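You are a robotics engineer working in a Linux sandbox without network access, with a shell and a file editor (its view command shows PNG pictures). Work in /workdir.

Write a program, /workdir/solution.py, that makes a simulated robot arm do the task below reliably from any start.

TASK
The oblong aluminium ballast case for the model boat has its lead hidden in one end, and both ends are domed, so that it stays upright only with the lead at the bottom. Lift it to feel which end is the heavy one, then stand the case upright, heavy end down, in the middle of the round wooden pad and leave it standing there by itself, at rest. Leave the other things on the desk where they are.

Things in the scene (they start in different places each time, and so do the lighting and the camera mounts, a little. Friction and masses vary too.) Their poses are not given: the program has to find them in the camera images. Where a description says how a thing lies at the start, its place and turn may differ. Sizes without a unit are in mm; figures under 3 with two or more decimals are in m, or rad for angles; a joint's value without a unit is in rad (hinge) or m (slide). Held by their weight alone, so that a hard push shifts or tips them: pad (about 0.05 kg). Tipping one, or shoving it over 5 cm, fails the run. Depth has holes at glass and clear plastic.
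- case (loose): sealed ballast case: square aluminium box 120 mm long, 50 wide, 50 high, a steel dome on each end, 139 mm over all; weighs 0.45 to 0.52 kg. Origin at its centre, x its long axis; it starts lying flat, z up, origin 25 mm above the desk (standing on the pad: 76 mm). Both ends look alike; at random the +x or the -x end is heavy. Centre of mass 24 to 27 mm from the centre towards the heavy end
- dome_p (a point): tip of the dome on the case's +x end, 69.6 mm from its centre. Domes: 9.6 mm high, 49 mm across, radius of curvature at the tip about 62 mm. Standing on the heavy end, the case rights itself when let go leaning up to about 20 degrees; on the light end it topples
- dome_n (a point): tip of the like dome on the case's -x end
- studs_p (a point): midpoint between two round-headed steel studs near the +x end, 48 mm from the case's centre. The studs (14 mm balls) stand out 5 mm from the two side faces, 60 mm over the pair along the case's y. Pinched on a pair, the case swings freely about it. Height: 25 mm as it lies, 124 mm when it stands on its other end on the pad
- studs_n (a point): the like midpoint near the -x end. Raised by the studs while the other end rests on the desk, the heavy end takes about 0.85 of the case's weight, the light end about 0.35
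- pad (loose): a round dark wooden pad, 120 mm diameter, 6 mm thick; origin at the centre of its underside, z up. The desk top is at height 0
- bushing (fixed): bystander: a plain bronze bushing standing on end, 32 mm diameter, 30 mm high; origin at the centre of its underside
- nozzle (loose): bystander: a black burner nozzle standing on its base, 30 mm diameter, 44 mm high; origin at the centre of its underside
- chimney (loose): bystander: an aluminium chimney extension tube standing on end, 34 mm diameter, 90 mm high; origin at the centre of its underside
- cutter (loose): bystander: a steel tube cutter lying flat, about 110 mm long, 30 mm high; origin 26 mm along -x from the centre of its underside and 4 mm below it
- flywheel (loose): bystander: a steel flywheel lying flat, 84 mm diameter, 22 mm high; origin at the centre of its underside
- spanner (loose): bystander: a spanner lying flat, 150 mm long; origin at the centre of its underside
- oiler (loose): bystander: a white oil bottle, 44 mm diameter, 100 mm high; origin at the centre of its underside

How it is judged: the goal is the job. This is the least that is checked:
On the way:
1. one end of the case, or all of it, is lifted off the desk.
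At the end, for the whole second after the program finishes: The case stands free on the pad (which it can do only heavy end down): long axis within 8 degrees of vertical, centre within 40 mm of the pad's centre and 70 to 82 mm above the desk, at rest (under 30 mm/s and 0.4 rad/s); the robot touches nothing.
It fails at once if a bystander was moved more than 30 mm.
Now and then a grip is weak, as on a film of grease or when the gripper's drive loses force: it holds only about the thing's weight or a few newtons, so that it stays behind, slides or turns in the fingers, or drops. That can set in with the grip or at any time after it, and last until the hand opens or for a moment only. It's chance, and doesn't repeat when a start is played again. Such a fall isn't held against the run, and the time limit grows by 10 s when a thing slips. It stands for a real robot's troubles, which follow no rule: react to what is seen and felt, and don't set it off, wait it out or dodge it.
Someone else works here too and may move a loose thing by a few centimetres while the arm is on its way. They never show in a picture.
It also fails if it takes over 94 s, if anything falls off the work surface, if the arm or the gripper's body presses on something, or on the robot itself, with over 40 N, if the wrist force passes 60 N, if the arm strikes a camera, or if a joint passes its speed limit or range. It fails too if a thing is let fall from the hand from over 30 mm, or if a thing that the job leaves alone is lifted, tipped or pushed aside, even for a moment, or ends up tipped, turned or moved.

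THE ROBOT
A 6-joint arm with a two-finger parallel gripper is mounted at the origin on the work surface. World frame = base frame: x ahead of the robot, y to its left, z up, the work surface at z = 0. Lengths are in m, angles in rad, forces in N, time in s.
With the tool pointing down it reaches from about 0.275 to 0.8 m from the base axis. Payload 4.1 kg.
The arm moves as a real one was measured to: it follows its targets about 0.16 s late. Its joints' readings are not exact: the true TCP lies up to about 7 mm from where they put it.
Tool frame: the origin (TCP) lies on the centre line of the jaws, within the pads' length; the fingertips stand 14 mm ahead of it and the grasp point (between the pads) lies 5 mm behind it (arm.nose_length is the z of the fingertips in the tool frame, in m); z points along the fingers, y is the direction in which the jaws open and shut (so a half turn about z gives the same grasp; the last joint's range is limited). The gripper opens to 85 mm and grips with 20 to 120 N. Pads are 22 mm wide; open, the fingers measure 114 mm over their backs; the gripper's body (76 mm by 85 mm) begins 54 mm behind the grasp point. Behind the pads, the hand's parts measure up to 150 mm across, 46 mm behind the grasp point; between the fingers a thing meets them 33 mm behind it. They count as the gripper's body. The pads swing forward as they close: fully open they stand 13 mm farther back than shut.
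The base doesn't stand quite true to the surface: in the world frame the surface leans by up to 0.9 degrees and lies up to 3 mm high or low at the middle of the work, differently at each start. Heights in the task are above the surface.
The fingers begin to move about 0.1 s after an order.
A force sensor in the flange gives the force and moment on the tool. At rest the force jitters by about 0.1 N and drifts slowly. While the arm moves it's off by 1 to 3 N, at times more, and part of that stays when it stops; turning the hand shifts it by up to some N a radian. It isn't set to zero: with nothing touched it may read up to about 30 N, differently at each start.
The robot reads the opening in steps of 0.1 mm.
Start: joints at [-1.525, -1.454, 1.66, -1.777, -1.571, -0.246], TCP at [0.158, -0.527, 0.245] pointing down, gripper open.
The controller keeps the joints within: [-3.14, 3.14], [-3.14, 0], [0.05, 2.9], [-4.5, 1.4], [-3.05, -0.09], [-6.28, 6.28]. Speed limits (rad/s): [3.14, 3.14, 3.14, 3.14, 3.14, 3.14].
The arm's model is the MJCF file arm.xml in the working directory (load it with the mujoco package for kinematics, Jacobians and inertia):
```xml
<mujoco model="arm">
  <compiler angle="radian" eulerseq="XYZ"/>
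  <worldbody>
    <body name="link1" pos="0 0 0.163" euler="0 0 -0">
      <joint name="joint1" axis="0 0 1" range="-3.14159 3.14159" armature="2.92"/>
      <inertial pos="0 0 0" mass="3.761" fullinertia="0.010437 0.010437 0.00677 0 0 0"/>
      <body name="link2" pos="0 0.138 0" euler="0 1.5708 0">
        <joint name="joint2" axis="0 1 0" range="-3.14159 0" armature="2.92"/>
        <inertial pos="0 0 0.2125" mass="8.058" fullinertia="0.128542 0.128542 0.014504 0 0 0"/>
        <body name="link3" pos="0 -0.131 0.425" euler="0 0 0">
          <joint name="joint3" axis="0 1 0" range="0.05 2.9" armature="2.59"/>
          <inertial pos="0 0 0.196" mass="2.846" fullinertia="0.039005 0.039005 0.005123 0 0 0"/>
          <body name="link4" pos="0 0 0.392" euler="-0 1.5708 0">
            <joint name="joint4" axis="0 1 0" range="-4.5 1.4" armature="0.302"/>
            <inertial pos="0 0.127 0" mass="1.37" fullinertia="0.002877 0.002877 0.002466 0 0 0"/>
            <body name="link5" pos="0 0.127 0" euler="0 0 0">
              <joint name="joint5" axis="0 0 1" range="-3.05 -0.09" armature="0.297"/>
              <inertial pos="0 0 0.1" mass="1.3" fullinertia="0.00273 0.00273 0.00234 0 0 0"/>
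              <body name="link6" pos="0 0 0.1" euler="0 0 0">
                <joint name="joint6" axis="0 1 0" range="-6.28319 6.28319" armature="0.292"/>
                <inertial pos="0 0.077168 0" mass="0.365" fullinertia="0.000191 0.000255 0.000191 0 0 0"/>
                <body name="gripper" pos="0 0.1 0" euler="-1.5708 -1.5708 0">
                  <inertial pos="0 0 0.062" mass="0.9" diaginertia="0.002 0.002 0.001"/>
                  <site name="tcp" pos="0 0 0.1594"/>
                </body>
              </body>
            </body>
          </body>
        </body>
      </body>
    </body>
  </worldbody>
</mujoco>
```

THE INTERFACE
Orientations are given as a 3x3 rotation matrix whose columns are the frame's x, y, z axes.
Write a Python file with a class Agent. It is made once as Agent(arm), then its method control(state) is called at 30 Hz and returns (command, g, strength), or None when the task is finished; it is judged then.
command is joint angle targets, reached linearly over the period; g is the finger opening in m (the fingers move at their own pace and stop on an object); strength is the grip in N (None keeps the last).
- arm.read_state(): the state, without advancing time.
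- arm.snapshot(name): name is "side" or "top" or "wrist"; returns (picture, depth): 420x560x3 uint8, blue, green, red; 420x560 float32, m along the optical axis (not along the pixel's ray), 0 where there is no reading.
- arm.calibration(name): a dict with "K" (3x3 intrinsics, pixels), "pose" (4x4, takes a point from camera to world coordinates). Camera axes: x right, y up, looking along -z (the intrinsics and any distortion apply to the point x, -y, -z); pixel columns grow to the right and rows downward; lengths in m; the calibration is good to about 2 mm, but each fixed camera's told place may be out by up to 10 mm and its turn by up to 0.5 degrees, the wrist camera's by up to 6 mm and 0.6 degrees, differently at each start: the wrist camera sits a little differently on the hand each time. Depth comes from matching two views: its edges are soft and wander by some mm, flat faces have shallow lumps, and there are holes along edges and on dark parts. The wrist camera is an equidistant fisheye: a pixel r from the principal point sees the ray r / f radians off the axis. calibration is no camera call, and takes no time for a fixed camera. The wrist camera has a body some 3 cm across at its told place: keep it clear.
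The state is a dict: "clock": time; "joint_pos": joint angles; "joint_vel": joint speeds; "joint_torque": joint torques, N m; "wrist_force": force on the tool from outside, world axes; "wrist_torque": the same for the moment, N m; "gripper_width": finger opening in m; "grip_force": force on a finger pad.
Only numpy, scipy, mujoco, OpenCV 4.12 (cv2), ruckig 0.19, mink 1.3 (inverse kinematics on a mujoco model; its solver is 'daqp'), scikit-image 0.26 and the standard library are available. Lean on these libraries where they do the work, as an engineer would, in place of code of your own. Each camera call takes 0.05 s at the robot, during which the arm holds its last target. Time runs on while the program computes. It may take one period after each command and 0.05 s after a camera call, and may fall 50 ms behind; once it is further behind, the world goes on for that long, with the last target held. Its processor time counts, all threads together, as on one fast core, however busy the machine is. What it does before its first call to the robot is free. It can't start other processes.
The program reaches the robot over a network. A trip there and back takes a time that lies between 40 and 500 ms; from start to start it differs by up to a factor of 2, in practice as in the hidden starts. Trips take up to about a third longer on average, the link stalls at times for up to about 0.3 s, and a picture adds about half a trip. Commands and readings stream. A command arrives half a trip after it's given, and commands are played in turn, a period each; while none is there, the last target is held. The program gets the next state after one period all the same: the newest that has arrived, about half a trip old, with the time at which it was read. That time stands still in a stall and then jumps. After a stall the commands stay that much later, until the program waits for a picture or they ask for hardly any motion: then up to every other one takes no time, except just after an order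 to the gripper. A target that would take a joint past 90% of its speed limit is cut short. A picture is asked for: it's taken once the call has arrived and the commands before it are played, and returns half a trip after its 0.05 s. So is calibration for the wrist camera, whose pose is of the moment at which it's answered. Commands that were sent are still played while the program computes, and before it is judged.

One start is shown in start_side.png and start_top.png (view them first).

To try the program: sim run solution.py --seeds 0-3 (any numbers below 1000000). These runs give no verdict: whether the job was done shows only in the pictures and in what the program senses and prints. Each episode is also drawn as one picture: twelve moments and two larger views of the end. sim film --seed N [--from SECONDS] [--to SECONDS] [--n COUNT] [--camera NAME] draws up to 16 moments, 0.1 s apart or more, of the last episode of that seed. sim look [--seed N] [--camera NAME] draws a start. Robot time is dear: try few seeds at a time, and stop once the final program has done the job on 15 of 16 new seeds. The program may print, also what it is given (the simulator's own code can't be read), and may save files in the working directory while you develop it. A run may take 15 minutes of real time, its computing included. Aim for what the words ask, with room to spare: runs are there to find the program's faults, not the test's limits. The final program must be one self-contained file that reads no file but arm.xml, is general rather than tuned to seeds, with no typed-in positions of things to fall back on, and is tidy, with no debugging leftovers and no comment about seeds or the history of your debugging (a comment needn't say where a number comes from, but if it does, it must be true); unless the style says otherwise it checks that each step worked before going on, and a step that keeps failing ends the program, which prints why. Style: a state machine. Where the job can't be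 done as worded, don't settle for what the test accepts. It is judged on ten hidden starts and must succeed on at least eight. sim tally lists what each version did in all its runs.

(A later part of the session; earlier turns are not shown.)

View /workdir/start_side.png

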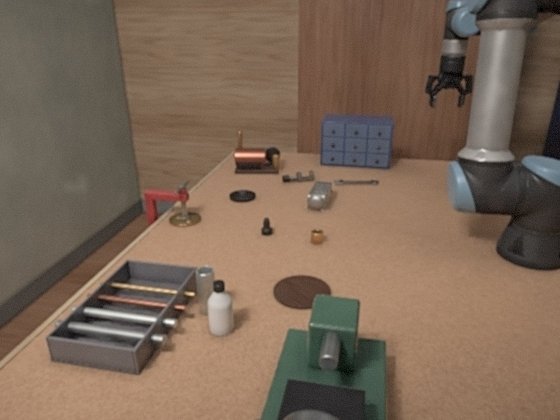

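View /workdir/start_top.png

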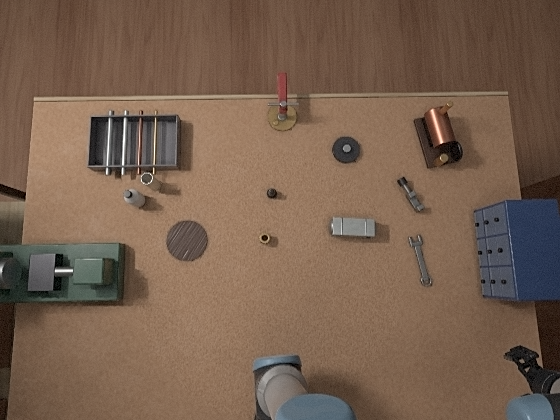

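```bash
cd /workdir; cat > solution.py <<'E'
"""Stand the ballast case, heavy end down, in the middle of the wooden pad.

The case is lifted by its middle, where the moment at the wrist tells which end is heavy. It is
then pinched by the studs of the light end and raised until it hangs. Friction at the studs leaves
it hanging askew, so the hand is tilted until the wrist camera sees it plumb. It is carried round
the bystanders, lowered until the pad takes its weight, let go, and watched until it is at rest.

Agent is a state machine. Each state is a generator that yields once per control period and
returns the next state; a state whose check fails raises StepFailed, which names the state to
resume from.
"""
from collections import Counter, deque
from enum import Enum, auto
from itertools import product

import cv2
import mink
import mujoco
import numpy as np
import ruckig
from scipy import ndimage
from scipy.optimize import least_squares
from scipy.spatial.transform import Rotation
from skimage.graph import route_through_array

PERIOD = 1 / 30
UP = np.array([0.0, 0.0, 1.0])

# The case and the wooden pad
HALF_BOX = np.array([0.060, 0.025, 0.025])
DOME = np.array([0.0096, 0.0245, 0.0245])
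HALF_LENGTH = HALF_BOX[0] + DOME[0]
STUD = 0.048
PAD_RADIUS = 0.060
PAD_THICKNESS = 0.006

# The hand; positions are in the tool frame
OPEN = 0.085
SHUT = 0.030
FINGER_HALF_WIDTH = 0.011
FINGER_HEEL = -0.0365       # z of the finger pads' rear ends when fully open
GRIP_DEPTH = -0.004         # z at which the case's axis is gripped
MIN_HELD_WIDTH = 0.045
MIN_STUD_WIDTH = 0.054
LIGHT_GRIP, WEIGH_GRIP, FIRM_GRIP = 20.0, 40.0, 80.0

# Heights above the desk
VIEW_HEIGHT = 0.22          # of the TCP, clear of a standing case
HOVER_HEIGHT = 0.08         # of the TCP, clear of a lying case
CARRY_GAP = 0.04            # of the hanging case's lower end

BUMP_FORCE = 15.0
TOUCH_FORCE = 3.5
MAX_HAND_TILT = np.radians(55)
MAX_FAILURES = 4            # of any one state
LAST_CORRECTION = 65.0      # later than this there is no time to move a standing case again


class State(Enum):
    CALIBRATE = auto()
    SURVEY = auto()
    LOCATE = auto()
    WEIGH = auto()
    PINCH = auto()
    RAISE = auto()
    INSPECT = auto()
    CARRY = auto()
    AIM = auto()
    SET_DOWN = auto()
    LAY_DOWN = auto()
    RELEASE = auto()
    WATCH = auto()
    PICK_UP = auto()
    DONE = auto()


class StepFailed(Exception):
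    def __init__(self, reason, resume):
        super().__init__(reason)
        self.resume = resume


# ---------------------------------------------------------------------------------- geometry

def unit(v):
    return v / np.linalg.norm(v)


def wrap(angle):
    return (angle + np.pi) % (2 * np.pi) - np.pi


def angle_between(a, b):
    return np.arccos(np.clip(a @ b, -1, 1))


def rotation(rotvec):
    return Rotation.from_rotvec(rotvec).as_matrix()


def frame(position, orientation):
    pose = np.eye(4)
    pose[:3, :3], pose[:3, 3] = orientation, position
    return pose


def axes(x, z):
    """The orientation with this z axis whose x axis is nearest to x."""
    y = unit(np.cross(z, x))
    return np.column_stack([np.cross(y, z), y, z])


def shifted(pose, offset):
    return frame(pose[:3, 3] + offset, pose[:3, :3])


def to_world(pose, points):
    return points @ pose[:3, :3].T + pose[:3, 3]


def to_local(pose, points):
    return (points - pose[:3, 3]) @ pose[:3, :3]


def between(start, end, share):
    turn = Rotation.from_matrix(end[:3, :3] @ start[:3, :3].T).as_rotvec()
    return frame((1 - share) * start[:3, 3] + share * end[:3, 3],
                 rotation(share * turn) @ start[:3, :3])


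def box_points(low, high, step=0.006):
    sides = [np.linspace(a, b, int(np.ceil((b - a) / step)) + 1) for a, b in zip(low, high)]
    return np.stack(np.meshgrid(*sides), -1).reshape(-1, 3)


def extent(cosine):
    """How far the case reaches from its centre in a direction with this cosine to its axis."""
    cosine = abs(cosine)
    sine = np.sqrt(max(0.0, 1 - cosine ** 2))
    return HALF_BOX[0] * cosine + max(HALF_BOX[1] * sine, np.hypot(DOME[0] * cosine, DOME[1] * sine))


def raising_offset(elevation):
    """(towards the heavy end, up): how far the light end's studs have moved once the case is
    raised to this elevation with its heavy end on the desk and inside its first footprint."""
    cosine, sine = np.cos(elevation), np.sin(elevation)
    return (HALF_LENGTH + STUD - STUD * cosine - extent(cosine),
            STUD * sine + extent(sine) - HALF_BOX[2])


# ------------------------------------------------------------------------------------ motion

def plan_profile(start, end, speed, acceleration):
    """A jerk-limited rest-to-rest move, sampled once per period."""
    request = ruckig.InputParameter(len(start))
    request.current_position, request.target_position = list(start), list(end)
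    request.max_velocity, request.max_acceleration = list(speed), list(acceleration)
    request.max_jerk = [6 * a for a in acceleration]
    request.synchronization = ruckig.Synchronization.Phase
    trajectory = ruckig.Trajectory(len(start))
    ruckig.Ruckig(len(start)).calculate(request, trajectory)
    steps = int(trajectory.duration / PERIOD) + 1
    return np.array([trajectory.at_time(t)[0]
                     for t in np.linspace(0, trajectory.duration, steps + 1)[1:]])


class Kinematics:
    LOWER = np.array([-3.14, -3.14, 0.05, -4.5, -3.05, -6.28]) + 0.1
    UPPER = np.array([3.14, 0.0, 2.9, 1.4, -0.09, 6.28]) - 0.1

    def __init__(self):
        self.configuration = mink.Configuration(mujoco.MjModel.from_xml_path("arm.xml"))
        self.task = mink.FrameTask("tcp", "site", position_cost=1.0, orientation_cost=0.3,
                                   lm_damping=0.5)

    def forward(self, joints):
        self.configuration.update(joints)
        return self.configuration.get_transform_frame_to_world("tcp", "site").as_matrix()

    def inverse(self, pose, joints):
        """The solution next to these joints, or None."""
        self.configuration.update(joints)
        self.task.set_target(mink.SE3.from_matrix(pose))
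        for _ in range(40):
            if np.abs(self.task.compute_error(self.configuration)).max() < 1e-5:
                found = self.configuration.q.copy()
                return found if np.all((found > self.LOWER) & (found < self.UPPER)) else None
            step = mink.solve_ik(self.configuration, [self.task], 1.0, "daqp", 1e-6)
            self.configuration.integrate_inplace(step, 1.0)
        return None

    def inverse_far(self, pose, joints):
        """Like inverse, for a pose that may be far off; keeps the last joint from winding up."""
        now = self.forward(joints)
        swing = wrap(np.arctan2(pose[1, 3], pose[0, 3]) - np.arctan2(now[1, 3], now[0, 3]))
        twist = wrap(np.arctan2(pose[1, 1], pose[0, 1]) - np.arctan2(now[1, 1], now[0, 1]))
        seed = joints.copy()
        seed[0] += swing
        seed[5] += wrap(swing - twist)
        if abs(seed[5]) > 4.0:
            seed[5] = wrap(seed[5])
        return self.inverse(pose, seed)


# -------------------------------------------------------------------------------- perception

class Grid:
    """Cells over the part of the desk that the arm works on."""
    CELL = 0.005
    CORNER = np.array([0.1, -0.6])
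    SHAPE = (170, 240)
    CENTRES = CORNER + CELL * (np.indices(SHAPE).transpose(1, 2, 0) + 0.5)

    @classmethod
    def covers(cls, points):
        inside = (points[..., :2] - cls.CORNER) / cls.CELL
        return np.all((inside >= 0) & (inside < cls.SHAPE), axis=-1)

    @classmethod
    def cells(cls, points):
        index = ((points[..., :2] - cls.CORNER) / cls.CELL).astype(int)
        index = np.clip(index, 0, np.array(cls.SHAPE) - 1)
        return index[..., 0], index[..., 1]

    @classmethod
    def highest(cls, points, values):
        """The largest value in each cell; NaN where there is none."""
        grid = np.full(cls.SHAPE, np.nan)
        np.fmax.at(grid, cls.cells(points), values)
        return grid

    @classmethod
    def distances(cls, position):
        return np.linalg.norm(cls.CENTRES - position[:2], axis=-1)


class Desk:
    """The desk's plane as one picture shows it."""

    def __init__(self, points):
        points = points[np.abs(points[:, 2]) < 0.035][::7]
        design = np.column_stack([points[:, :2], np.ones(len(points))])
        self.plane = np.array([0, 0, np.median(points[:, 2])])
        for tolerance in (0.012, 0.006, 0.003, 0.002, 0.002):
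            near = np.abs(self.height(points)) < tolerance
            self.plane = np.linalg.lstsq(design[near], points[near, 2], rcond=None)[0]
        self.normal = unit(np.array([-self.plane[0], -self.plane[1], 1]))

    def height(self, points):
        return points[..., 2] - points[..., :2] @ self.plane[:2] - self.plane[2]

    def point(self, position, height):
        return np.array([*position[:2], position[:2] @ self.plane[:2] + self.plane[2] + height])


class Camera:
    def __init__(self, calibration, fisheye):
        intrinsics = calibration["K"]
        rows, columns = np.indices((420, 560))
        x = (columns - intrinsics[0, 2]) / intrinsics[0, 0]
        y = (rows - intrinsics[1, 2]) / intrinsics[1, 1]
        if fisheye:
            off_axis = np.hypot(x, y) + 1e-9
            x, y = x * np.tan(off_axis) / off_axis, y * np.tan(off_axis) / off_axis
        self.rays = np.stack([x, -y, -np.ones_like(x)], -1)
        self.focal = intrinsics[0, 0]
        self.pose = calibration["pose"]

    def points(self, depth):
        return to_world(self.pose, self.rays * depth[..., None])

    def solid(self, depth):
        """Pixels with a reading, less those that are smeared across a step in depth."""
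        distance = (depth * np.linalg.norm(self.rays, axis=-1)).astype(np.float32)
        kernel = np.ones((3, 3), np.uint8)
        spread = cv2.dilate(distance, kernel) - cv2.erode(np.where(depth > 0, distance, 9), kernel)
        return (depth > 0) & (spread < 16 * distance / self.focal)


class View:
    """The points of one picture in the world frame, with their heights and red values."""

    def __init__(self, points, red):
        keep = Grid.covers(points) & (points[:, 2] < 0.24) & (np.hypot(*points[:, :2].T) > 0.2)
        self.points, self.red = points[keep], red[keep].astype(float)
        self.desk = Desk(self.points)
        self.heights = self.desk.height(self.points)


def peak(values):
    """The commonest of these lengths."""
    counts, edges = np.histogram(values, np.arange(-0.07, 0.07, 0.0002))
    return edges[ndimage.gaussian_filter1d(counts.astype(float), 3).argmax()] + 0.0001


def mount_error(points):
    """How far the open fingers appear from their true place, given points in the tool frame."""
    x, y, z = points.T
    fingers = (np.abs(x) < 0.022) & (np.abs(np.abs(y) - OPEN / 2) < 0.016)
    middle = fingers & (z > -0.028) & (z < -0.010)
    if min(np.sum(middle & (y > 0)), np.sum(middle & (y < 0))) < 100:
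        return None
    dx = peak(x[middle]) - FINGER_HALF_WIDTH
    dy = (peak(y[middle & (y > 0)]) + peak(y[middle & (y < 0)])) / 2
    outward = np.abs(y - dy) - OPEN / 2
    heels = (np.abs(x - dx) < 0.009) & (np.abs(outward - 0.004) < 0.002) & (np.abs(z - FINGER_HEEL) < 0.009)
    if heels.sum() < 20:
        return None
    return np.array([dx, dy, peak(z[heels]) - FINGER_HEEL])


def case_distance(local):
    """Signed distance to the case's box and domes, for points in its frame."""
    folded = np.abs(local)
    beyond = folded - HALF_BOX
    box = np.linalg.norm(np.maximum(beyond, 0), axis=1) + np.minimum(beyond.max(axis=1), 0)
    scaled = (folded - [HALF_BOX[0], 0, 0]) / DOME
    radius = np.linalg.norm(scaled, axis=1)
    dome = radius * (radius - 1) / (np.linalg.norm(scaled / DOME, axis=1) + 1e-9)
    return np.minimum(box, dome)


def thinned(points, spacing=0.004):
    """One point per cube, so that near and far surfaces count alike."""
    keys = np.floor(points / spacing).astype(np.int64) @ [1, 10 ** 4, 10 ** 8]
    _, cube, counts = np.unique(keys, return_inverse=True, return_counts=True)
    return np.column_stack([np.bincount(cube, column) / counts for column in points.T])


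class Case:
    """The case's pose, fitted to points from a guess. Its axis is the one that points upward."""

    def __init__(self, points, guess, desk):
        def pose_of(change):
            return frame(guess[:3, 3] + change[:3], rotation(change[3:] / 0.05) @ guess[:3, :3])

        def residuals(change):
            return np.append(case_distance(to_local(pose_of(change), points)), 0.05 * change)

        change = np.zeros(6)
        for scale in (0.004, 0.0012):
            change = least_squares(residuals, change, loss="cauchy", f_scale=scale, x_scale=0.01,
                                   ftol=1e-4, max_nfev=20).x
        self.pose, self.desk = pose_of(change), desk
        local = to_local(self.pose, points)
        self.surface = local[np.abs(case_distance(local)) < 0.0035]
        self.match = len(self.surface) / len(points)
        self.centre = self.pose[:3, 3]
        self.axis = self.pose[:3, 0] * np.copysign(1, self.pose[:3, 0] @ desk.normal)
        self.lean = angle_between(self.axis, desk.normal)
        self.upright = self.lean < np.radians(40)
        self.gap = desk.height(self.centre) - extent(np.cos(self.lean))
        self.faces = [sign * self.pose[:3, k] for k in (1, 2) for sign in (1, -1)]
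        self.top_face = max(self.faces, key=lambda face: face[2])

    def spans(self, length, width):
        if len(self.surface) < 60:
            return False
        size = np.ptp(self.surface, axis=0)
        return size[0] > length and size[1:].max() > width

    def studs_on_top(self, view):
        local = to_local(frame(self.centre, axes(self.axis, self.top_face)), view.points)
        spots = (np.hypot(np.abs(local[:, 0]) - STUD, local[:, 1]) < 0.004) & (local[:, 2] > 0.015)
        return spots.any() and np.median(local[spots, 2]) > HALF_BOX[2] + 0.002

    def end(self, direction):
        """The axis, signed to point this way."""
        return self.axis * np.copysign(1, self.axis @ direction)


def find_case(view):
    """The case lying or standing by itself, or None."""
    raised = view.heights > 0.033
    points, heights = view.points[raised], view.heights[raised]
    labels, count = ndimage.label(~np.isnan(Grid.highest(points, heights)), np.ones((3, 3)))
    labels = labels[Grid.cells(points)]
    found = []
    for label in range(1, count + 1):
        blob, blob_heights = points[labels == label], heights[labels == label]
        if len(blob) < 120 or not 0.25 < np.hypot(*blob[:, :2].mean(axis=0)) < 0.82:
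            continue
        top = np.percentile(blob_heights, 97)
        middle, size, degrees = cv2.minAreaRect(blob[blob_heights > top - 0.02, :2].astype(np.float32))
        turn = np.radians(degrees + (90 if size[0] < size[1] else 0))
        along = np.array([np.cos(turn), np.sin(turn), 0])
        if 0.043 < top < 0.09 and 0.09 < max(size) < 0.19 and 0.03 < min(size) < 0.11:
            guess = frame(view.desk.point(np.array(middle), top - HALF_BOX[2]), axes(along, UP))
            length = 0.095
        elif 0.12 < top < 0.16 and 0.03 < min(size) and max(size) < 0.09:
            guess = frame(view.desk.point(np.array(middle), top - HALF_LENGTH), axes(UP, along))
            length = 0.0
        else:
            continue
        case = Case(thinned(blob), guess, view.desk)
        if case.match > 0.65 and case.spans(length, 0.035) and abs(case.gap - 0.005) < 0.015:
            found.append(case)
    return max(found, key=lambda case: case.match, default=None)


def find_held_case(view, hand, guesses):
    """The case between the fingers, starting from the best of these poses in the tool frame."""
    local = to_local(hand, view.points)
    near = ((np.abs(local[:, 1]) < 0.031) & (np.linalg.norm(local, axis=1) < 0.145)
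            & (view.heights > 0.012))
    if near.sum() < 200:
        return None
    points = thinned(view.points[near])
    distances = [np.abs(case_distance(to_local(hand @ guess, points))) for guess in guesses]
    best = int(np.argmax([np.exp(-(d / 0.005) ** 2).sum() for d in distances]))
    close = distances[best] < 0.02
    if close.sum() < 60:
        return None
    case = Case(points[close], hand @ guesses[best], view.desk)
    return case if case.match > 0.7 and case.spans(0.05, 0.035) else None


def find_pad(view, by_colour, near=None):
    """The centre of the wooden pad, from the step (and darkening) across its rim, or None."""
    low = view.heights < 0.011
    likeness = np.clip(view.heights[low] / PAD_THICKNESS, -0.3, 1.3)
    if by_colour:
        darkness = np.log((np.median(view.red[low]) + 1) / (view.red[low] + 1)) / 0.35
        likeness = (likeness + np.clip(darkness, -0.5, 1.5)) / 2
    total, count = np.zeros(Grid.SHAPE), np.zeros(Grid.SHAPE)
    np.add.at(total, Grid.cells(view.points[low]), likeness)
    np.add.at(count, Grid.cells(view.points[low]), 1)
    likeness, seen = total / np.maximum(count, 1), (count > 0).astype(float)
    radius = Grid.CELL * np.hypot(*(np.indices((33, 33)) - 16))

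    def ring_mean(middle):
        ring = np.clip((0.0075 - np.abs(radius - middle)) / Grid.CELL + 0.5, 0, 1)
        share = cv2.filter2D(seen, -1, ring / ring.sum())
        mean = cv2.filter2D(likeness, -1, ring / ring.sum()) / np.maximum(share, 0.4)
        return mean, share > 0.4

    (inner, inner_seen), (outer, outer_seen) = ring_mean(PAD_RADIUS - 0.0075), ring_mean(PAD_RADIUS + 0.0075)
    score = np.where(inner_seen & outer_seen, inner - outer, 0)
    if near is not None:
        score[Grid.distances(near) > 0.12] = 0
    best = Grid.CENTRES[np.unravel_index(score.argmax(), Grid.SHAPE)]
    if score.max() < 0.5:
        return None
    weight = np.maximum(score - 0.8 * score.max(), 0) * (Grid.distances(best) < 0.015)
    return view.desk.point(np.tensordot(weight, Grid.CENTRES, 2) / weight.sum(), PAD_THICKNESS)


class Surroundings:
    """Heights of everything but the case: rough from the top camera, fine from the wrist camera."""

    def __init__(self):
        self.rough = np.zeros(Grid.SHAPE)
        self.fine = np.full(Grid.SHAPE, np.nan)

    @staticmethod
    def heights_without(case, view, margin):
        others = case_distance(to_local(case.pose, view.points)) > margin
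        return Grid.highest(view.points[others], view.heights[others])

    def set_rough(self, view, case):
        self.rough = np.nan_to_num(self.heights_without(case, view, 0.018))

    def refine(self, view, case):
        heights = self.heights_without(case, view, 0.012)
        self.fine = np.where(np.isnan(heights), self.fine, heights)

    @property
    def heights(self):
        return np.where(np.isnan(self.fine), self.rough, self.fine)

    def tallest(self, positions, radius):
        away = np.ones(Grid.SHAPE, bool)
        away[Grid.cells(positions)] = False
        return self.heights[ndimage.distance_transform_edt(away, Grid.CELL) < radius].max()

    def clear_of(self, points, desk):
        """Whether these points pass over everything that the wrist camera has seen."""
        heights = ndimage.maximum_filter(np.nan_to_num(self.fine), 3)
        return np.all(desk.height(points) > heights[Grid.cells(points)])

    def route(self, start, end):
        """Waypoints (x, y) that give the bystanders a wide berth and stay within easy reach."""
        room = ndimage.distance_transform_edt(self.heights < 0.016, Grid.CELL)
        cost = 1 + 40 * np.clip(1 - room / 0.11, 0, 1) ** 2
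        cost += 100 * np.maximum(np.abs(Grid.distances(np.zeros(2)) - 0.52) - 0.16, 0)
        cells, _ = route_through_array(cost, Grid.cells(start), Grid.cells(end))
        path = np.vstack([start[:2], Grid.CENTRES[tuple(np.transpose(cells))], end[:2]])
        path = np.pad(path, ((20, 20), (0, 0)), "reflect", reflect_type="odd")
        return ndimage.gaussian_filter1d(path, 5, axis=0)[20:-20]


# ------------------------------------------------------------------------------------- agent

class Agent:
    def __init__(self, arm):
        self.kinematics = Kinematics()
        self.surroundings = Surroundings()
        self.arm = arm
        self.top_camera = Camera(arm.calibration("top"), fisheye=False)
        self.wrist_camera = Camera(arm.calibration("wrist"), fisheye=True)
        self.state = arm.read_state()
        self.readings = deque([self.state], maxlen=12)
        self.home = np.array(self.state["joint_pos"])
        self.joints, self.opening, self.strength = self.home, OPEN, WEIGH_GRIP
        self.wrist_camera.pose = np.linalg.inv(self.hand) @ self.wrist_camera.pose
        self.view = None        # the last picture
        self.case = None        # as last seen
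        self.pad = None         # its centre, as last seen
        self.heavy = None       # direction of the lying case's heavy end, once weighed
        self.held_width = None
        self.machine = self.run()

    def control(self, state):
        self.state = state
        if state["clock"] > self.readings[-1]["clock"]:
            self.readings.append(state)
        try:
            next(self.machine)
        except StopIteration:
            return None
        return self.joints, self.opening, self.strength

    def run(self):
        failures = Counter()
        state = State.CALIBRATE
        while state is not State.DONE:
            try:
                state = yield from getattr(self, state.name.lower())()
            except StepFailed as failure:
                failures[state] += 1
                self.report(f"{state.name} failed: {failure}")
                if failures[state] >= MAX_FAILURES:
                    self.report(f"giving up: {state.name} failed {MAX_FAILURES} times")
                    return
                state = failure.resume

    def report(self, text):
        print(f"{self.state['clock']:5.1f} s  {text}")

    # ---- states

    def calibrate(self):
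        """Correct the wrist camera's told place by where it sees the open fingers."""
        yield
        _, depth = self.arm.snapshot("wrist")
        error = mount_error(self.wrist_camera.points(depth)[depth > 0])
        if error is None or np.linalg.norm(error) > 0.011:
            raise StepFailed("the wrist camera doesn't show the fingers", State.CALIBRATE)
        self.wrist_camera.pose[:3, 3] -= error
        return State.SURVEY

    def survey(self):
        """With the arm out of the way, find the case and the pad in the top camera."""
        if not np.allclose(self.joints, self.home):
            yield from self.rise_to(VIEW_HEIGHT)
            yield from self.travel_joints(self.home)
        yield
        picture, depth = self.arm.snapshot("top")
        depth = cv2.medianBlur(depth, 3)
        solid = self.top_camera.solid(depth)
        self.view = View(self.top_camera.points(depth)[solid], picture[solid, 2])
        case, pad = find_case(self.view), find_pad(self.view, by_colour=True)
        if pad is not None:
            self.pad = pad
        if case is None or self.pad is None:
            raise StepFailed(f"the {'case' if case is None else 'pad'} isn't to be seen", State.SURVEY)
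        self.case = case
        self.surroundings.set_rough(self.view, case)
        return State.LOCATE

    def locate(self):
        """Look at the case from above and choose what to do with it."""
        ahead = self.hand[:3, 0] if self.case.upright else self.case.end(self.hand[:3, 0])
        pose = frame(self.case.desk.point(self.case.centre, VIEW_HEIGHT), axes(ahead, -UP))
        yield from self.rise_to(VIEW_HEIGHT - 0.03)
        yield from self.travel(shifted(pose, -0.04 * pose[:3, 0]))
        self.heavy = None
        yield from self.look_at_case(resume=State.SURVEY)
        return State.WATCH if self.case.upright else State.WEIGH

    def weigh(self):
        """Lift the case by its middle: the moment at the wrist points to the heavy end."""
        def grasps(case):
            ahead = case.end(self.hand[:3, 0])
            return [self.grasp_at(case.centre, sign * ahead, -case.top_face) for sign in (1, -1)]

        grasp = yield from self.reach_for(grasps, HOVER_HEIGHT)
        empty_force, empty_moment = yield from self.feel()
        yield from self.grip(WEIGH_GRIP)
        yield from self.move(shifted(grasp, 0.012 * UP), 0.03)
        force, moment = yield from self.feel()
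        case = self.held_case([frame(GRIP_DEPTH * UP, np.eye(3))])
        yield from self.move(shifted(grasp, 0.0005 * UP), 0.03)
        yield from self.open_hand()

        weight = (empty_force - force)[2]
        if case is None or case.gap < self.case.gap + 0.004 or not 2.5 < weight < 7.5:
            raise StepFailed(f"the case didn't come clear of the desk ({weight:.1f} N)", State.WEIGH)
        along = case.end(grasp[:3, 0])
        offset = (moment - empty_moment) @ np.cross(UP, along) / weight - (case.centre - grasp[:3, 3]) @ along
        if not 0.012 < abs(offset) < 0.045:
            raise StepFailed(f"unclear balance ({1000 * offset:.0f} mm)", State.WEIGH)
        self.heavy = along * np.sign(offset)
        self.report(f"weighed {weight:.1f} N, centre of mass {1000 * abs(offset):.0f} mm off the middle")
        return State.PINCH

    def pinch(self):
        """Grip the light end with the camera over the heavy one. A case that has rolled onto its
        studs can't swing in the fingers, so it is gripped aslant, for the hand to turn it."""
        def grasps(case):
            self.heavy = case.end(self.heavy)
            rolled = case.studs_on_top(self.view)
            approach = unit(self.heavy - case.top_face) if rolled else -case.top_face
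            return [self.grasp_at(case.centre - STUD * self.heavy, self.heavy, approach)]

        yield from self.reach_for(grasps, HOVER_HEIGHT)
        rolled = self.case.studs_on_top(self.view)
        yield from self.grip(FIRM_GRIP if rolled else LIGHT_GRIP)
        if not rolled and self.held_width < MIN_STUD_WIDTH:
            yield from self.open_hand()
            raise StepFailed("the fingers missed the studs", State.PINCH)
        return State.RAISE

    def raise_(self):
        """Bring the light end up over the heavy one, until the case hangs clear of the desk."""
        start, heavy = self.hand, unit(self.heavy * [1, 1, 0])
        swings = self.held_width > MIN_STUD_WIDTH
        first = np.arcsin(-self.heavy[2])
        last = np.radians(70 if swings else 90)
        top = self.case.desk.point(start[:3, 3], STUD + HALF_LENGTH + CARRY_GAP + GRIP_DEPTH)[2]

        def pose_at(share):
            forward, up = raising_offset(last * share)
            up += (top - start[2, 3] - raising_offset(last)[1]) * share ** (3 if swings else 1)
            turn = np.zeros(3) if swings else (last - first) * share * np.cross(UP, heavy)
            return frame(start[:3, 3] + forward * heavy + up * UP, rotation(turn) @ start[:3, :3])

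        yield from self.follow(pose_at, 0.17, 0.07, self.check_grip)
        return State.INSPECT

    def inspect(self):
        """See how the case hangs and tilt the hand to make it plumb."""
        case = yield from self.look_at_held_case()
        plumb = self.hand_for(case, case.centre + STUD * case.axis, max(case.gap, 0.01))
        if angle_between(-plumb[:3, 2], UP) > MAX_HAND_TILT:
            raise StepFailed("the case didn't swing upright", State.LAY_DOWN)
        across, _, along = to_local(self.hand, case.centre + STUD * case.axis)
        self.strength = LIGHT_GRIP
        yield from self.move(plumb, 0.1, self.check_grip)
        if along > 0.005 or abs(across) > 0.008:
            raise StepFailed("the case has slid to the edge of the fingers", State.SET_DOWN)
        return State.CARRY

    def carry(self):
        """Take the hanging case to the pad, low and round the bystanders."""
        case = yield from self.look_at_held_case()
        path = self.surroundings.route(case.centre, self.pad)
        gap = max(CARRY_GAP, self.surroundings.tallest(path, 0.05) + 0.02)
        travelled = np.append(0, np.cumsum(np.linalg.norm(np.diff(path, axis=0), axis=1) + 1e-9))
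        start, hand = self.hand_for(case, case.centre, gap), self.hand
        arm_to_case = start[:3, 3] - case.desk.point(case.centre, 0)

        def pose_at(share, twist):
            position = np.array([np.interp(share * travelled[-1], travelled, c) for c in path.T])
            turn = rotation(share * twist * case.desk.normal)
            return frame(case.desk.point(position, 0) + turn @ arm_to_case, turn @ start[:3, :3])

        for twist in np.radians([0, 45, -45, 90, -90, 135, -135]):
            low_end = shifted(pose_at(1, twist), (PAD_THICKNESS - gap) * UP)
            if all(self.can_take(pose) for pose in [low_end] + [pose_at(s, twist) for s in (0.3, 0.5, 0.7)]):
                break
        else:
            raise StepFailed("no way to the pad with the case held like this", State.SET_DOWN)
        if not np.allclose(start, hand, atol=0.001):
            yield from self.move(start, 0.08, self.check_grip)
        yield from self.follow(lambda share: between(self.hand_at_start, pose_at(share, twist), 1),
                               max(travelled[-1], 0.15 * abs(twist)), 0.1, self.check_grip)
        return State.AIM

    def aim(self):
        """Bring the case plumb over the pad's centre, wherever that is now."""
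        for _ in range(4):
            case = yield from self.look_at_held_case()
            pad = find_pad(self.view, by_colour=False, near=self.pad)
            if pad is None:
                back = self.hand[:3, 0] * [-0.03, -0.03, 0]
                yield from self.move(shifted(self.hand, back + 0.02 * UP), 0.08, self.check_grip)
                raise StepFailed("the pad isn't to be seen", State.AIM)
            self.pad = pad
            miss = np.linalg.norm((pad - case.centre)[:2])
            if miss > 0.03:
                return State.CARRY
            if miss < 0.004 and case.lean < np.radians(1.5) and case.gap < 0.025:
                return State.SET_DOWN
            yield from self.move(self.hand_for(case, pad, PAD_THICKNESS + 0.012), 0.05, self.check_grip)
        raise StepFailed("the case won't hang steady over the pad", State.SET_DOWN)

    def set_down(self):
        """Lower the plumb case until what is under it takes its weight."""
        case = yield from self.look_at_held_case()
        on_pad = np.linalg.norm((self.pad - case.centre)[:2]) < PAD_RADIUS
        drop = case.gap - (PAD_THICKNESS if on_pad else 0)
        hanging = (yield from self.feel())[0][2]
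        touch = []

        def touched():
            self.check_grip()
            if self.state["wrist_force"][2] - hanging > TOUCH_FORCE:
                touch.append(self.kinematics.forward(self.state["joint_pos"]))
            return bool(touch)

        floor = shifted(self.hand, -(drop + 0.008) * UP)
        if drop > 0.004:
            yield from self.move(shifted(self.hand, -(drop - 0.003) * UP), 0.015, touched)
        for _ in range(3):
            if not touch:
                yield from self.move(floor, 0.003, touched)
            if touch:
                yield from self.move(shifted(self.hand, (touch.pop()[2, 3] - self.hand[2, 3] - 0.0002) * UP), 0.01)
            if (yield from self.feel())[0][2] - hanging > 0.6 * TOUCH_FORCE:
                return State.RELEASE
        case = yield from self.look_at_held_case()
        if case.gap < (PAD_THICKNESS if on_pad else 0) + 0.002:
            return State.RELEASE
        raise StepFailed("nothing took the case's weight", State.SET_DOWN)

    def lay_down(self):
        """Put a case that can't be made to hang upright back on its side."""
        case, start = self.case, self.hand
        heavy = unit(-case.axis * [1, 1, 0])
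        elevation = np.pi / 2 - case.lean
        empty = (yield from self.feel())[0]

        def pose_at(share):
            forward, up = np.subtract(raising_offset(elevation * (1 - share)), raising_offset(elevation))
            return shifted(start, forward * heavy + (up - case.gap * share) * UP)

        self.strength = LIGHT_GRIP
        yield from self.follow(pose_at, 0.12 * elevation + abs(case.gap), 0.025,
                               lambda: np.linalg.norm(self.state["wrist_force"] - empty) > BUMP_FORCE)
        return State.RELEASE

    def release(self):
        """Open the hand and draw it straight up, clear of the case."""
        yield from self.open_hand()
        yield from self.rise_to(VIEW_HEIGHT - 0.03)
        return State.LOCATE

    def watch(self):
        """Wait until the standing case has stopped rocking, and check where it stands."""
        sightings = deque(maxlen=4)
        deadline = self.state["clock"] + 12
        while len(sightings) < 4 or np.ptp(sightings, axis=0).max() > np.radians(1.5):
            if self.state["clock"] > deadline:
                raise StepFailed("the case keeps rocking", State.LOCATE)
            case = yield from self.look_at_case(resume=State.LOCATE, pause=0.1)
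            if not case.upright:
                raise StepFailed("the case has toppled", State.LOCATE)
            sightings.append(case.axis)
        pad = find_pad(self.view, by_colour=False, near=self.pad)
        miss = np.linalg.norm((self.pad - case.centre)[:2])
        summary = f"{1000 * miss:.0f} mm from the pad's centre, leaning {np.degrees(case.lean):.1f} degrees"
        if pad is not None and miss < 0.012 and case.lean < np.radians(5):
            self.report(f"done: the case stands at rest {summary}")
            return State.DONE
        if miss < PAD_RADIUS / 2 and self.state["clock"] > LAST_CORRECTION:
            self.report(f"no time left to do better: the case stands {summary}")
            return State.DONE
        raise StepFailed(f"the case stands {summary}", State.PICK_UP)

    def pick_up(self):
        """Lift a standing case by its upper end."""
        def grasps(case):
            faces = sorted(case.faces, key=lambda face: -face @ self.hand[:3, 0])
            return [self.grasp_at(case.centre + STUD * case.axis, face, -case.desk.normal) for face in faces]

        grasp = yield from self.reach_for(grasps, VIEW_HEIGHT - 0.04)
        yield from self.grip(LIGHT_GRIP)
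        yield from self.move(shifted(grasp, (CARRY_GAP - self.case.gap) * UP), 0.06, self.check_grip)
        return State.INSPECT

    # ---- seeing

    def take_view(self):
        """Take a wrist picture and leave the hand itself out of it."""
        picture, depth = self.arm.snapshot("wrist")
        self.state = self.arm.read_state()
        local = self.wrist_camera.points(depth)
        x, y, z = local.transpose(2, 0, 1)
        fingers = (np.abs(y) > self.state["gripper_width"] / 2 - 0.001) & (z < 0.016) & (np.abs(x) < 0.016)
        own = (depth > 0) & (np.abs(y) < 0.09) & (np.abs(x) < 0.05) & (fingers | (z < -0.036))
        keep = self.wrist_camera.solid(depth) & (cv2.dilate(own.astype(np.uint8), np.ones((9, 9))) == 0)
        keep[::2] = False
        hand = self.kinematics.forward(self.state["joint_pos"])
        self.view = View(to_world(hand, local[keep]), picture[keep, 2])
        return hand

    def note(self, case):
        self.case = case
        self.surroundings.refine(self.view, case)
        pad = find_pad(self.view, by_colour=False, near=self.pad)
        if pad is not None:
            self.pad = pad

    def look_at_case(self, resume, pause=0.3):
        for _ in range(2):
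            yield from self.wait(pause)
            self.take_view()
            case = find_case(self.view)
            if case is not None:
                self.note(case)
                return case
        raise StepFailed("the case isn't to be seen", resume)

    def held_case(self, guesses):
        hand = self.take_view()
        return find_held_case(self.view, hand, guesses)

    def look_at_held_case(self):
        guesses = []
        for swing, slide in product(np.radians(np.arange(-20, 100, 5)), (0, 0.008, 0.016)):
            heavy = np.array([np.sin(swing), 0, np.cos(swing)])
            guesses.append(frame((GRIP_DEPTH + slide) * UP + STUD * heavy, axes(heavy, np.array([0, 1.0, 0]))))
        for _ in range(2):
            yield from self.wait(0.3)
            case = self.held_case(guesses)
            self.check_grip()
            if case is not None:
                self.note(case)
                return case
        raise StepFailed("the case isn't to be seen in the hand", State.INSPECT)

    # ---- feeling and gripping

    def feel(self):
        """The mean force and moment once the arm has come to rest."""
        yield from self.settle()
        samples = {}
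        while len(samples) < 8:
            yield
            samples[self.state["clock"]] = [self.state["wrist_force"], self.state["wrist_torque"]]
        return np.mean(list(samples.values()), axis=0)

    def grip(self, strength):
        before = self.state["gripper_width"]
        self.opening, self.strength = SHUT, strength

        def stopped():
            widths = [reading["gripper_width"] for reading in self.readings][-5:]
            return widths[-1] < before - 0.003 and np.ptp(widths) < 0.0003

        yield from self.wait(3.0, until=stopped)
        self.held_width = self.state["gripper_width"]
        if not MIN_HELD_WIDTH < self.held_width < 0.063:
            raise StepFailed(f"the fingers closed to {1000 * self.held_width:.0f} mm", State.RELEASE)

    def check_grip(self):
        width = self.state["gripper_width"]
        if width < MIN_HELD_WIDTH:
            raise StepFailed("the case slipped out of the fingers", State.RELEASE)
        if width < self.held_width - 0.004:
            self.held_width = width
            raise StepFailed("the studs slipped off the fingers", State.INSPECT)

    def open_hand(self, opening=OPEN):
        self.opening = opening
        yield from self.wait(3.0, until=lambda: self.state["gripper_width"] > opening - 0.003)

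    @staticmethod
    def grasp_at(point, ahead, approach):
        return frame(point - GRIP_DEPTH * approach, axes(ahead, approach))

    def reach_for(self, grasps, hover_height):
        """Put the open fingers round the case. grasps(case) lists the tool poses that would do,
        best first. The case is looked at again from just above, as it may have been moved."""
        upright = self.case.upright
        for look in range(5):
            grasp, opening = self.choose_grasp(grasps(self.case))
            height = max(hover_height, self.surroundings.tallest(grasp[:3, 3], 0.075) + 0.025)
            hover = frame(self.case.desk.point(grasp[:3, 3], height), axes(grasp[:3, 0], -UP))
            if look and np.linalg.norm((hover - self.hand)[:2, 3]) < 0.008 and hover[:3, 0] @ self.hand[:3, 0] > 0.98:
                break
            yield from self.rise_to(height)
            yield from self.travel(hover)
            before = self.case
            case = yield from self.look_at_case(resume=State.LOCATE)
            if case.upright != upright or abs(case.axis @ before.axis) < 0.7:
                raise StepFailed("the case has turned", State.LOCATE)
        else:
            raise StepFailed("the case doesn't stay put", State.LOCATE)

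        self.opening = opening
        above = frame([*grasp[:2, 3], self.hand[2, 3]], grasp[:3, :3])
        yield from self.move(above, 0.15)
        free = np.mean([reading["wrist_force"] for reading in self.readings], axis=0)

        def bumped():
            return np.linalg.norm(self.state["wrist_force"] - free) > BUMP_FORCE

        if (yield from self.move(grasp, 0.06, bumped)) or (yield from self.settle(bumped)):
            yield from self.move(above, 0.15)
            raise StepFailed("the hand bumped into something", State.RELEASE)
        return grasp

    def choose_grasp(self, grasps):
        for opening, grasp in product((OPEN, 0.076, 0.068), grasps):
            if self.can_take(grasp, opening):
                return grasp, opening
        raise StepFailed("no room for the hand at the case", State.LOCATE)

    def can_take(self, pose, opening=OPEN):
        """Whether the hand can reach this pose without touching the bystanders."""
        finger = box_points([-0.011, opening / 2, -0.04], [0.011, opening / 2 + 0.015, 0.006])
        camera = self.wrist_camera.pose[:3, 3]
        points = np.vstack([finger, finger * [1, -1, 1],
                            box_points([-0.02, -0.075, -0.07], [0.02, 0.075, -0.045], 0.01),
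                            box_points([-0.04, -0.045, -0.2], [0.04, 0.045, -0.059], 0.012),
                            box_points(camera - 0.025, camera + 0.025, 0.012)])
        return (self.surroundings.clear_of(to_world(pose, points), self.case.desk)
                and self.kinematics.inverse_far(pose, self.joints) is not None)

    def hand_for(self, case, position, gap):
        """The tool pose that holds the case plumb over this position, this far above the desk."""
        turn = Rotation.align_vectors([case.desk.normal], [case.axis])[0].as_matrix()
        centre = case.desk.point(position, HALF_LENGTH + gap)
        return frame(centre + turn @ (self.hand[:3, 3] - case.centre), turn @ self.hand[:3, :3])

    # ---- moving; a move ends early and returns True once its condition `until` holds

    @property
    def hand(self):
        """The commanded tool pose."""
        return self.kinematics.forward(self.joints)

    def wait(self, seconds, until=None):
        return (yield from self.play([self.joints] * round(seconds / PERIOD), until))

    def settle(self, until=None):
        """Wait for the readings to catch up with the commands."""
        def arrived():
            return np.abs(self.state["joint_pos"] - self.joints).max() < 0.0004

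        yield from self.wait(2.0, lambda: arrived() or (until and until()))
        return bool(until and until())

    def play(self, targets, until=None):
        for joints in targets:
            if until and until():
                return True
            self.joints = joints
            yield
        return False

    def follow(self, pose_at, length, speed, until=None):
        """Move the tool along pose_at(0..1), a path of about this length."""
        length = max(length, 1e-4)
        targets = [self.joints]
        for (distance,) in plan_profile([0], [length], [speed], [max(3 * speed, 0.1)]):
            joints = self.kinematics.inverse(pose_at(distance / length), targets[-1])
            if joints is None or np.abs(joints - targets[-1]).max() > 2.5 * PERIOD:
                holding = self.opening == SHUT
                raise StepFailed("the path is out of reach", State.INSPECT if holding else State.SURVEY)
            targets.append(joints)
        return (yield from self.play(targets[1:], until))

    def move(self, pose, speed, until=None):
        start = self.hand
        turn = Rotation.from_matrix(pose[:3, :3] @ start[:3, :3].T).magnitude()
        length = max(np.linalg.norm((pose - start)[:3, 3]), 0.2 * turn)
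        return (yield from self.follow(lambda share: between(start, pose, share), length, speed, until))

    def rise_to(self, height):
        rise = height - self.case.desk.height(self.hand[:3, 3])
        if rise > 0.004:
            yield from self.move(shifted(self.hand, rise * UP), 0.15)

    def travel(self, pose):
        joints = self.kinematics.inverse_far(pose, self.joints)
        if joints is None:
            raise StepFailed("the case is out of reach", State.SURVEY)
        self.opening = OPEN
        yield from self.travel_joints(joints)

    def travel_joints(self, joints):
        yield from self.play(plan_profile(self.joints, joints, [1.1] * 5 + [2.2], [1.8] * 5 + [5.0]))
E
python - <<'E'
s=open('/workdir/solution.py').read()
s=s.replace("    RAISE = auto()","    ERECT = auto()").replace("State.RAISE","State.ERECT").replace("def raise_(self)","def erect(self)")
s=s.replace("""        if not np.allclose(start, hand, atol=0.001):
            yield from self.move(start, 0.08, self.check_grip)
        yield from self.follow(lambda share: between(self.hand_at_start, pose_at(share, twist), 1),
""","""        yield from self.move(start, 0.08, self.check_grip)
        yield from self.follow(lambda share: pose_at(share, twist),
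""").replace("start, hand = self.hand_for(case, case.centre, gap), self.hand","start = self.hand_for(case, case.centre, gap)")
open('/workdir/solution.py','w').write(s)
E
cat > dev/off1.py <<'E'
import sys;sys.path.insert(0,'.')
from solution import *
import pickle,glob,time
np.set_printoptions(precision=4,suppress=True)
k=Kinematics()
def desc(c): return None if c is None else f'c {c.centre} ax {c.axis} lean {np.degrees(c.lean):.1f} gap {c.gap:.4f} match {c.match:.2f} n {len(c.surface)}'
def top(im,dep,cal):
    cam=Camera(cal,False);t=time.time();dep=cv2.medianBlur(dep,3);s=cam.solid(dep);v=View(cam.points(dep)[s],im[s,2])
    print('top',desc(find_case(v)),find_pad(v,True),time.time()-t)
for f in sorted(glob.glob('data/g*')):
    d=pickle.load(open(f,'rb'));top(*d['top'][0],d['top'][1])
    (im,dep),cal=d['wrist'];cam=Camera(cal,True);cam.pose=np.linalg.inv(k.forward(d['st']['joint_pos']))@cam.pose
    print(mount_error(cam.points(dep)[dep>0]))
class Arm:
    def snapshot(s,n):return s.p
    def read_state(s):return s.st
for f in sorted(glob.glob('data/e*')):
    log,pics=pickle.load(open(f,'rb'));print(f)
    print('track',np.array([l[1]['joint_pos']-l[2] for l in log if l[0]=='hang'])[-1])
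    a=Agent.__new__(Agent);a.kinematics=k;a.arm=Arm();a.wrist_camera=None
    for i,(tag,n,im,dep,c,T) in enumerate(pics):
        if n=='top':top(im,dep,c)
        if n!='wrist':continue
        if a.wrist_camera is None:
            cam=a.wrist_camera=Camera(c,True);cam.pose=np.linalg.inv(T)@cam.pose;e=mount_error(cam.points(dep)[dep>0]);print('err',e);cam.pose[:3,3]-=e
        a.arm.p=(im,dep);a.arm.st=dict(joint_pos=k.inverse_far(T,log[0][2]),gripper_width=.057 if i in(3,4) else .085)
        t=time.time();hand=a.take_view();t1=time.time()
        if i in (3,4):
            guesses=[]
            for swing, slide in product(np.radians(np.arange(-20, 100, 5)), (0, 0.008, 0.016)):
                heavy = np.array([np.sin(swing), 0, np.cos(swing)])
                guesses.append(frame((GRIP_DEPTH + slide) * UP + STUD * heavy, axes(heavy, np.array([0, 1.0, 0]))))
            c=find_held_case(a.view,hand,guesses);print('stud',to_local(hand,c.centre-STUD*c.end(hand[:3,0])))
        else:c=find_case(a.view)
        t2=time.time()
        print(tag,desc(c),c and c.studs_on_top(a.view),find_pad(a.view,False),np.array([t1-t,t2-t1,time.time()-t2]))
E
OMP_NUM_THREADS=1 python dev/off1.py
```

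```text
top c [0.4383 0.0946 0.0222] ax [-0.0771  0.997   0.0002] lean 89.9 gap -0.0020 match 0.89 n 421 [ 0.5687 -0.2039  0.0071] 0.08987283706665039
[-0.0003 -0.0009 -0.004 ]
top c [ 0.5997 -0.2306  0.0263] ax [0.9747 0.2232 0.0106] lean 89.9 gap -0.0015 match 0.92 n 453 [0.4909 0.1356 0.0124] 0.06817007064819336
[-0.0057 -0.0004 -0.0002]
top c [0.4701 0.0727 0.0242] ax [-0.243   0.9699  0.016 ] lean 89.7 gap -0.0009 match 0.89 n 472 [ 0.5962 -0.0414  0.0031] 0.0669865608215332
[-0.0031 -0.005  -0.0022]
top c [ 0.4791 -0.2209  0.0287] ax [0.8146 0.5791 0.0328] lean 88.3 gap -0.0033 match 0.95 n 535 [0.5239 0.1245 0.0148] 0.07923150062561035
[-0.0033  0.0011 -0.004 ]
data/e1799214266.521.pkl
track [ 0.      0.0005  0.0004  0.0005 -0.0001  0.    ]
top c [ 0.5981 -0.2311  0.0268] ax [-0.9748 -0.2228 -0.0054] lean 89.8 gap -0.0010 match 0.92 n 444 [0.4911 0.1355 0.0124] 0.07024168968200684
err [-0.0057 -0.0003  0.0002]
 c [ 0.5874 -0.2352  0.0227] ax [-0.9731 -0.2304 -0.0023] lean 89.9 gap 0.0001 match 1.00 n 757 False [0.4852 0.1313 0.0041] [0.0207 0.0123 0.0216]
 c [ 0.5877 -0.2344  0.0229] ax [-0.9736 -0.2282 -0.002 ] lean 89.9 gap 0.0001 match 1.00 n 835 False None [0.0216 0.0131 0.0211]
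stud [-0.001  -0.0019 -0.0029]
close2 c [ 0.587  -0.2346  0.0226] ax [0.9795 0.2013 0.0036] lean 90.0 gap 0.0005 match 1.00 n 768 False None [0.0211 0.0288 0.0199]
stud [-0.0015 -0.0005 -0.0014]
hang c [ 0.6947 -0.2082  0.0955] ax [-0.4702 -0.1036  0.8765] lean 28.5 gap 0.0291 match 0.99 n 752 False None [0.0197 0.0255 0.0208]
away c [ 0.6315 -0.2245  0.0229] ax [-0.9783 -0.207  -0.0036] lean 90.0 gap -0.0000 match 1.00 n 818 False [0.4854 0.1331 0.0044] [0.0191 0.0145 0.0218]
away c [ 0.6313 -0.2246  0.0229] ax [-0.9788 -0.2047 -0.0036] lean 90.0 gap -0.0000 match 1.00 n 827 False [0.4854 0.1321 0.0044] [0.0194 0.0135 0.0215]
away c [ 0.6316 -0.225   0.0229] ax [-0.9797 -0.2006 -0.003 ] lean 89.9 gap -0.0000 match 1.00 n 802 False [0.4854 0.1323 0.0044] [0.0199 0.0153 0.0209]
away c [ 0.6318 -0.2247  0.0229] ax [-0.9805 -0.1964 -0.0028] lean 89.9 gap -0.0001 match 1.00 n 827 False [0.4851 0.1328 0.0044] [0.0197 0.015  0.0209]
away c [ 0.6314 -0.2242  0.0229] ax [-0.9804 -0.1969 -0.0022] lean 89.9 gap -0.0001 match 1.00 n 826 False [0.4849 0.1322 0.0044] [0.0192 0.0136 0.0217]
away c [ 0.6317 -0.2243  0.0229] ax [-0.9797 -0.2007 -0.0022] lean 89.9 gap -0.0001 match 1.00 n 836 False [0.4848 0.1323 0.0044] [0.0194 0.0167 0.0216]
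away c [ 0.6316 -0.2245  0.0229] ax [-0.9799 -0.1995 -0.0024] lean 89.9 gap -0.0001 match 1.00 n 821 False [0.4851 0.1319 0.0044] [0.02   0.0132 0.0206]
away c [ 0.6318 -0.2243  0.0229] ax [-0.978  -0.2087 -0.0026] lean 89.9 gap -0.0001 match 1.00 n 813 False [0.4851 0.1321 0.0044] [0.0201 0.0169 0.0207]
top None [0.4896 0.1347 0.0124] 0.05024433135986328
data/e1799214269.809.pkl
track [ 0.      0.0005  0.0004  0.0005 -0.0001 -0.    ]
top c [ 0.4857 -0.2201  0.03  ] ax [0.7933 0.6077 0.0377] lean 88.1 gap -0.0022 match 0.90 n 500 [0.5235 0.1246 0.0147] 0.06569361686706543
err [-0.0033  0.0011 -0.0038]
 c [ 0.4745 -0.226   0.0278] ax [0.8214 0.5704 0.0001] lean 90.0 gap -0.0008 match 1.00 n 629 False [0.5176 0.1173 0.013 ] [0.0198 0.0129 0.0215]
 c [ 0.4755 -0.2264  0.0269] ax [0.8267 0.5627 0.0004] lean 90.0 gap -0.0003 match 1.00 n 822 False None [0.0193 0.0128 0.0217]
stud [-0.0024 -0.0017  0.0024]
close2 c [ 0.475  -0.2263  0.0258] ax [0.8334 0.5527 0.0037] lean 89.8 gap -0.0005 match 1.00 n 572 False None [0.0195 0.0265 0.0217]
stud [-0.0024 -0.0007  0.0036]
hang c [ 0.5643 -0.164   0.0977] ax [-0.3534 -0.2481  0.902 ] lean 25.5 gap 0.0260 match 1.00 n 739 False [0.5182 0.1176 0.0131] [0.0202 0.0252 0.0212]
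away c [ 0.511  -0.1979  0.0278] ax [-0.8291 -0.5591  0.0008] lean 90.0 gap -0.0008 match 1.00 n 644 False [0.5174 0.1179 0.013 ] [0.0202 0.0152 0.0215]
away c [ 0.5113 -0.198   0.0277] ax [0.8274 0.5616 0.0004] lean 90.0 gap -0.0008 match 1.00 n 672 False [0.5173 0.1178 0.013 ] [0.0195 0.0142 0.0229]
away c [ 0.5113 -0.1982  0.0277] ax [0.8328 0.5535 0.0015] lean 89.9 gap -0.0009 match 1.00 n 668 False [0.5166 0.1169 0.013 ] [0.0194 0.0118 0.0226]
away c [ 0.5113 -0.1984  0.0278] ax [-0.8259 -0.5638  0.0002] lean 90.0 gap -0.0008 match 1.00 n 681 False [0.5167 0.1179 0.013 ] [0.0203 0.015  0.0216]
away c [ 0.5112 -0.1984  0.0277] ax [0.824  0.5666 0.0006] lean 90.0 gap -0.0008 match 1.00 n 647 False [0.5172 0.1176 0.013 ] [0.0204 0.0134 0.0222]
away c [ 0.5114 -0.1982  0.0278] ax [-0.8341 -0.5516  0.0026] lean 89.9 gap -0.0009 match 1.00 n 676 False [0.5168 0.1178 0.013 ] [0.0196 0.0134 0.023 ]
away c [ 0.5113 -0.1985  0.0277] ax [0.823  0.5681 0.0012] lean 89.9 gap -0.0008 match 1.00 n 679 False [0.5172 0.1178 0.013 ] [0.0204 0.0141 0.0227]
away c [ 0.5113 -0.1981  0.0277] ax [-0.8343 -0.5514  0.0003] lean 90.0 gap -0.0008 match 1.00 n 664 False [0.5172 0.1179 0.013 ] [0.0204 0.0143 0.0218]
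top None [0.5239 0.1246 0.0146] 0.05574369430541992
data/e1799214274.277.pkl
track [-0.      0.0004  0.0004  0.0005  0.0001 -0.    ]
top c [0.4714 0.075  0.0244] ax [-0.1742  0.9846  0.0161] lean 89.6 gap -0.0006 match 0.88 n 468 [ 0.5965 -0.0408  0.003 ] 0.07039594650268555
err [-0.0031 -0.005  -0.002 ]
 c [0.4778 0.0549 0.0267] ax [ 0.2132 -0.977  -0.0019] lean 90.0 gap -0.0000 match 1.00 n 782 False [ 0.6038 -0.0603  0.0063] [0.0212 0.0276 0.0224]
 c [0.4783 0.055  0.0268] ax [ 0.1994 -0.9799 -0.001 ] lean 89.9 gap 0.0001 match 1.00 n 828 False [ 0.6043 -0.0613  0.0062] [0.0213 0.0135 0.0242]
stud [-0.0009 -0.0019 -0.0009]
close2 c [0.4785 0.0558 0.0265] ax [ 0.1637 -0.9865 -0.0002] lean 89.9 gap 0.0003 match 1.00 n 757 False None [0.0199 0.0276 0.0214]
stud [-0.0014 -0.0003  0.0008]
hang c [ 0.4997 -0.0498  0.0978] ax [-0.0595  0.4114  0.9095] lean 24.6 gap 0.0278 match 0.92 n 735 False [ 0.6047 -0.0601  0.007 ] [0.0213 0.0274 0.0217]
away c [ 0.5    -0.0491  0.0688] ax [-0.0774  0.3937  0.916 ] lean 23.8 gap -0.0008 match 0.94 n 692 False [ 0.603  -0.06    0.0063] [0.0214 0.0158 0.0218]
away c [ 0.5    -0.0492  0.0688] ax [-0.0696  0.396   0.9156] lean 23.8 gap -0.0008 match 0.95 n 706 False [ 0.6029 -0.06    0.0063] [0.0231 0.0172 0.0225]
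away c [ 0.5    -0.0492  0.0688] ax [-0.0682  0.397   0.9153] lean 23.9 gap -0.0008 match 0.95 n 710 False [ 0.6033 -0.0601  0.0063] [0.0203 0.0193 0.0221]
away c [ 0.4994 -0.0493  0.0688] ax [-0.0595  0.3979  0.9155] lean 23.8 gap -0.0007 match 0.93 n 694 False [ 0.603  -0.06    0.0063] [0.0213 0.0173 0.0223]
away c [ 0.5    -0.0492  0.0688] ax [-0.0761  0.3943  0.9158] lean 23.8 gap -0.0008 match 0.94 n 689 False [ 0.6034 -0.06    0.0063] [0.0204 0.0164 0.0214]
away c [ 0.4995 -0.0492  0.0687] ax [-0.0595  0.3978  0.9155] lean 23.8 gap -0.0008 match 0.94 n 686 False [ 0.6033 -0.0601  0.0063] [0.02   0.0156 0.022 ]
away c [ 0.4999 -0.0491  0.0688] ax [-0.0714  0.3963  0.9154] lean 23.9 gap -0.0007 match 0.93 n 699 False [ 0.6031 -0.06    0.0063] [0.0204 0.0182 0.0224]
away c [ 0.4996 -0.0492  0.0688] ax [-0.0575  0.3974  0.9159] lean 23.8 gap -0.0008 match 0.94 n 703 False [ 0.6034 -0.0601  0.0063] [0.0207 0.0183 0.0218]
top None [ 0.5961 -0.0417  0.003 ] 0.0531160831451416
```

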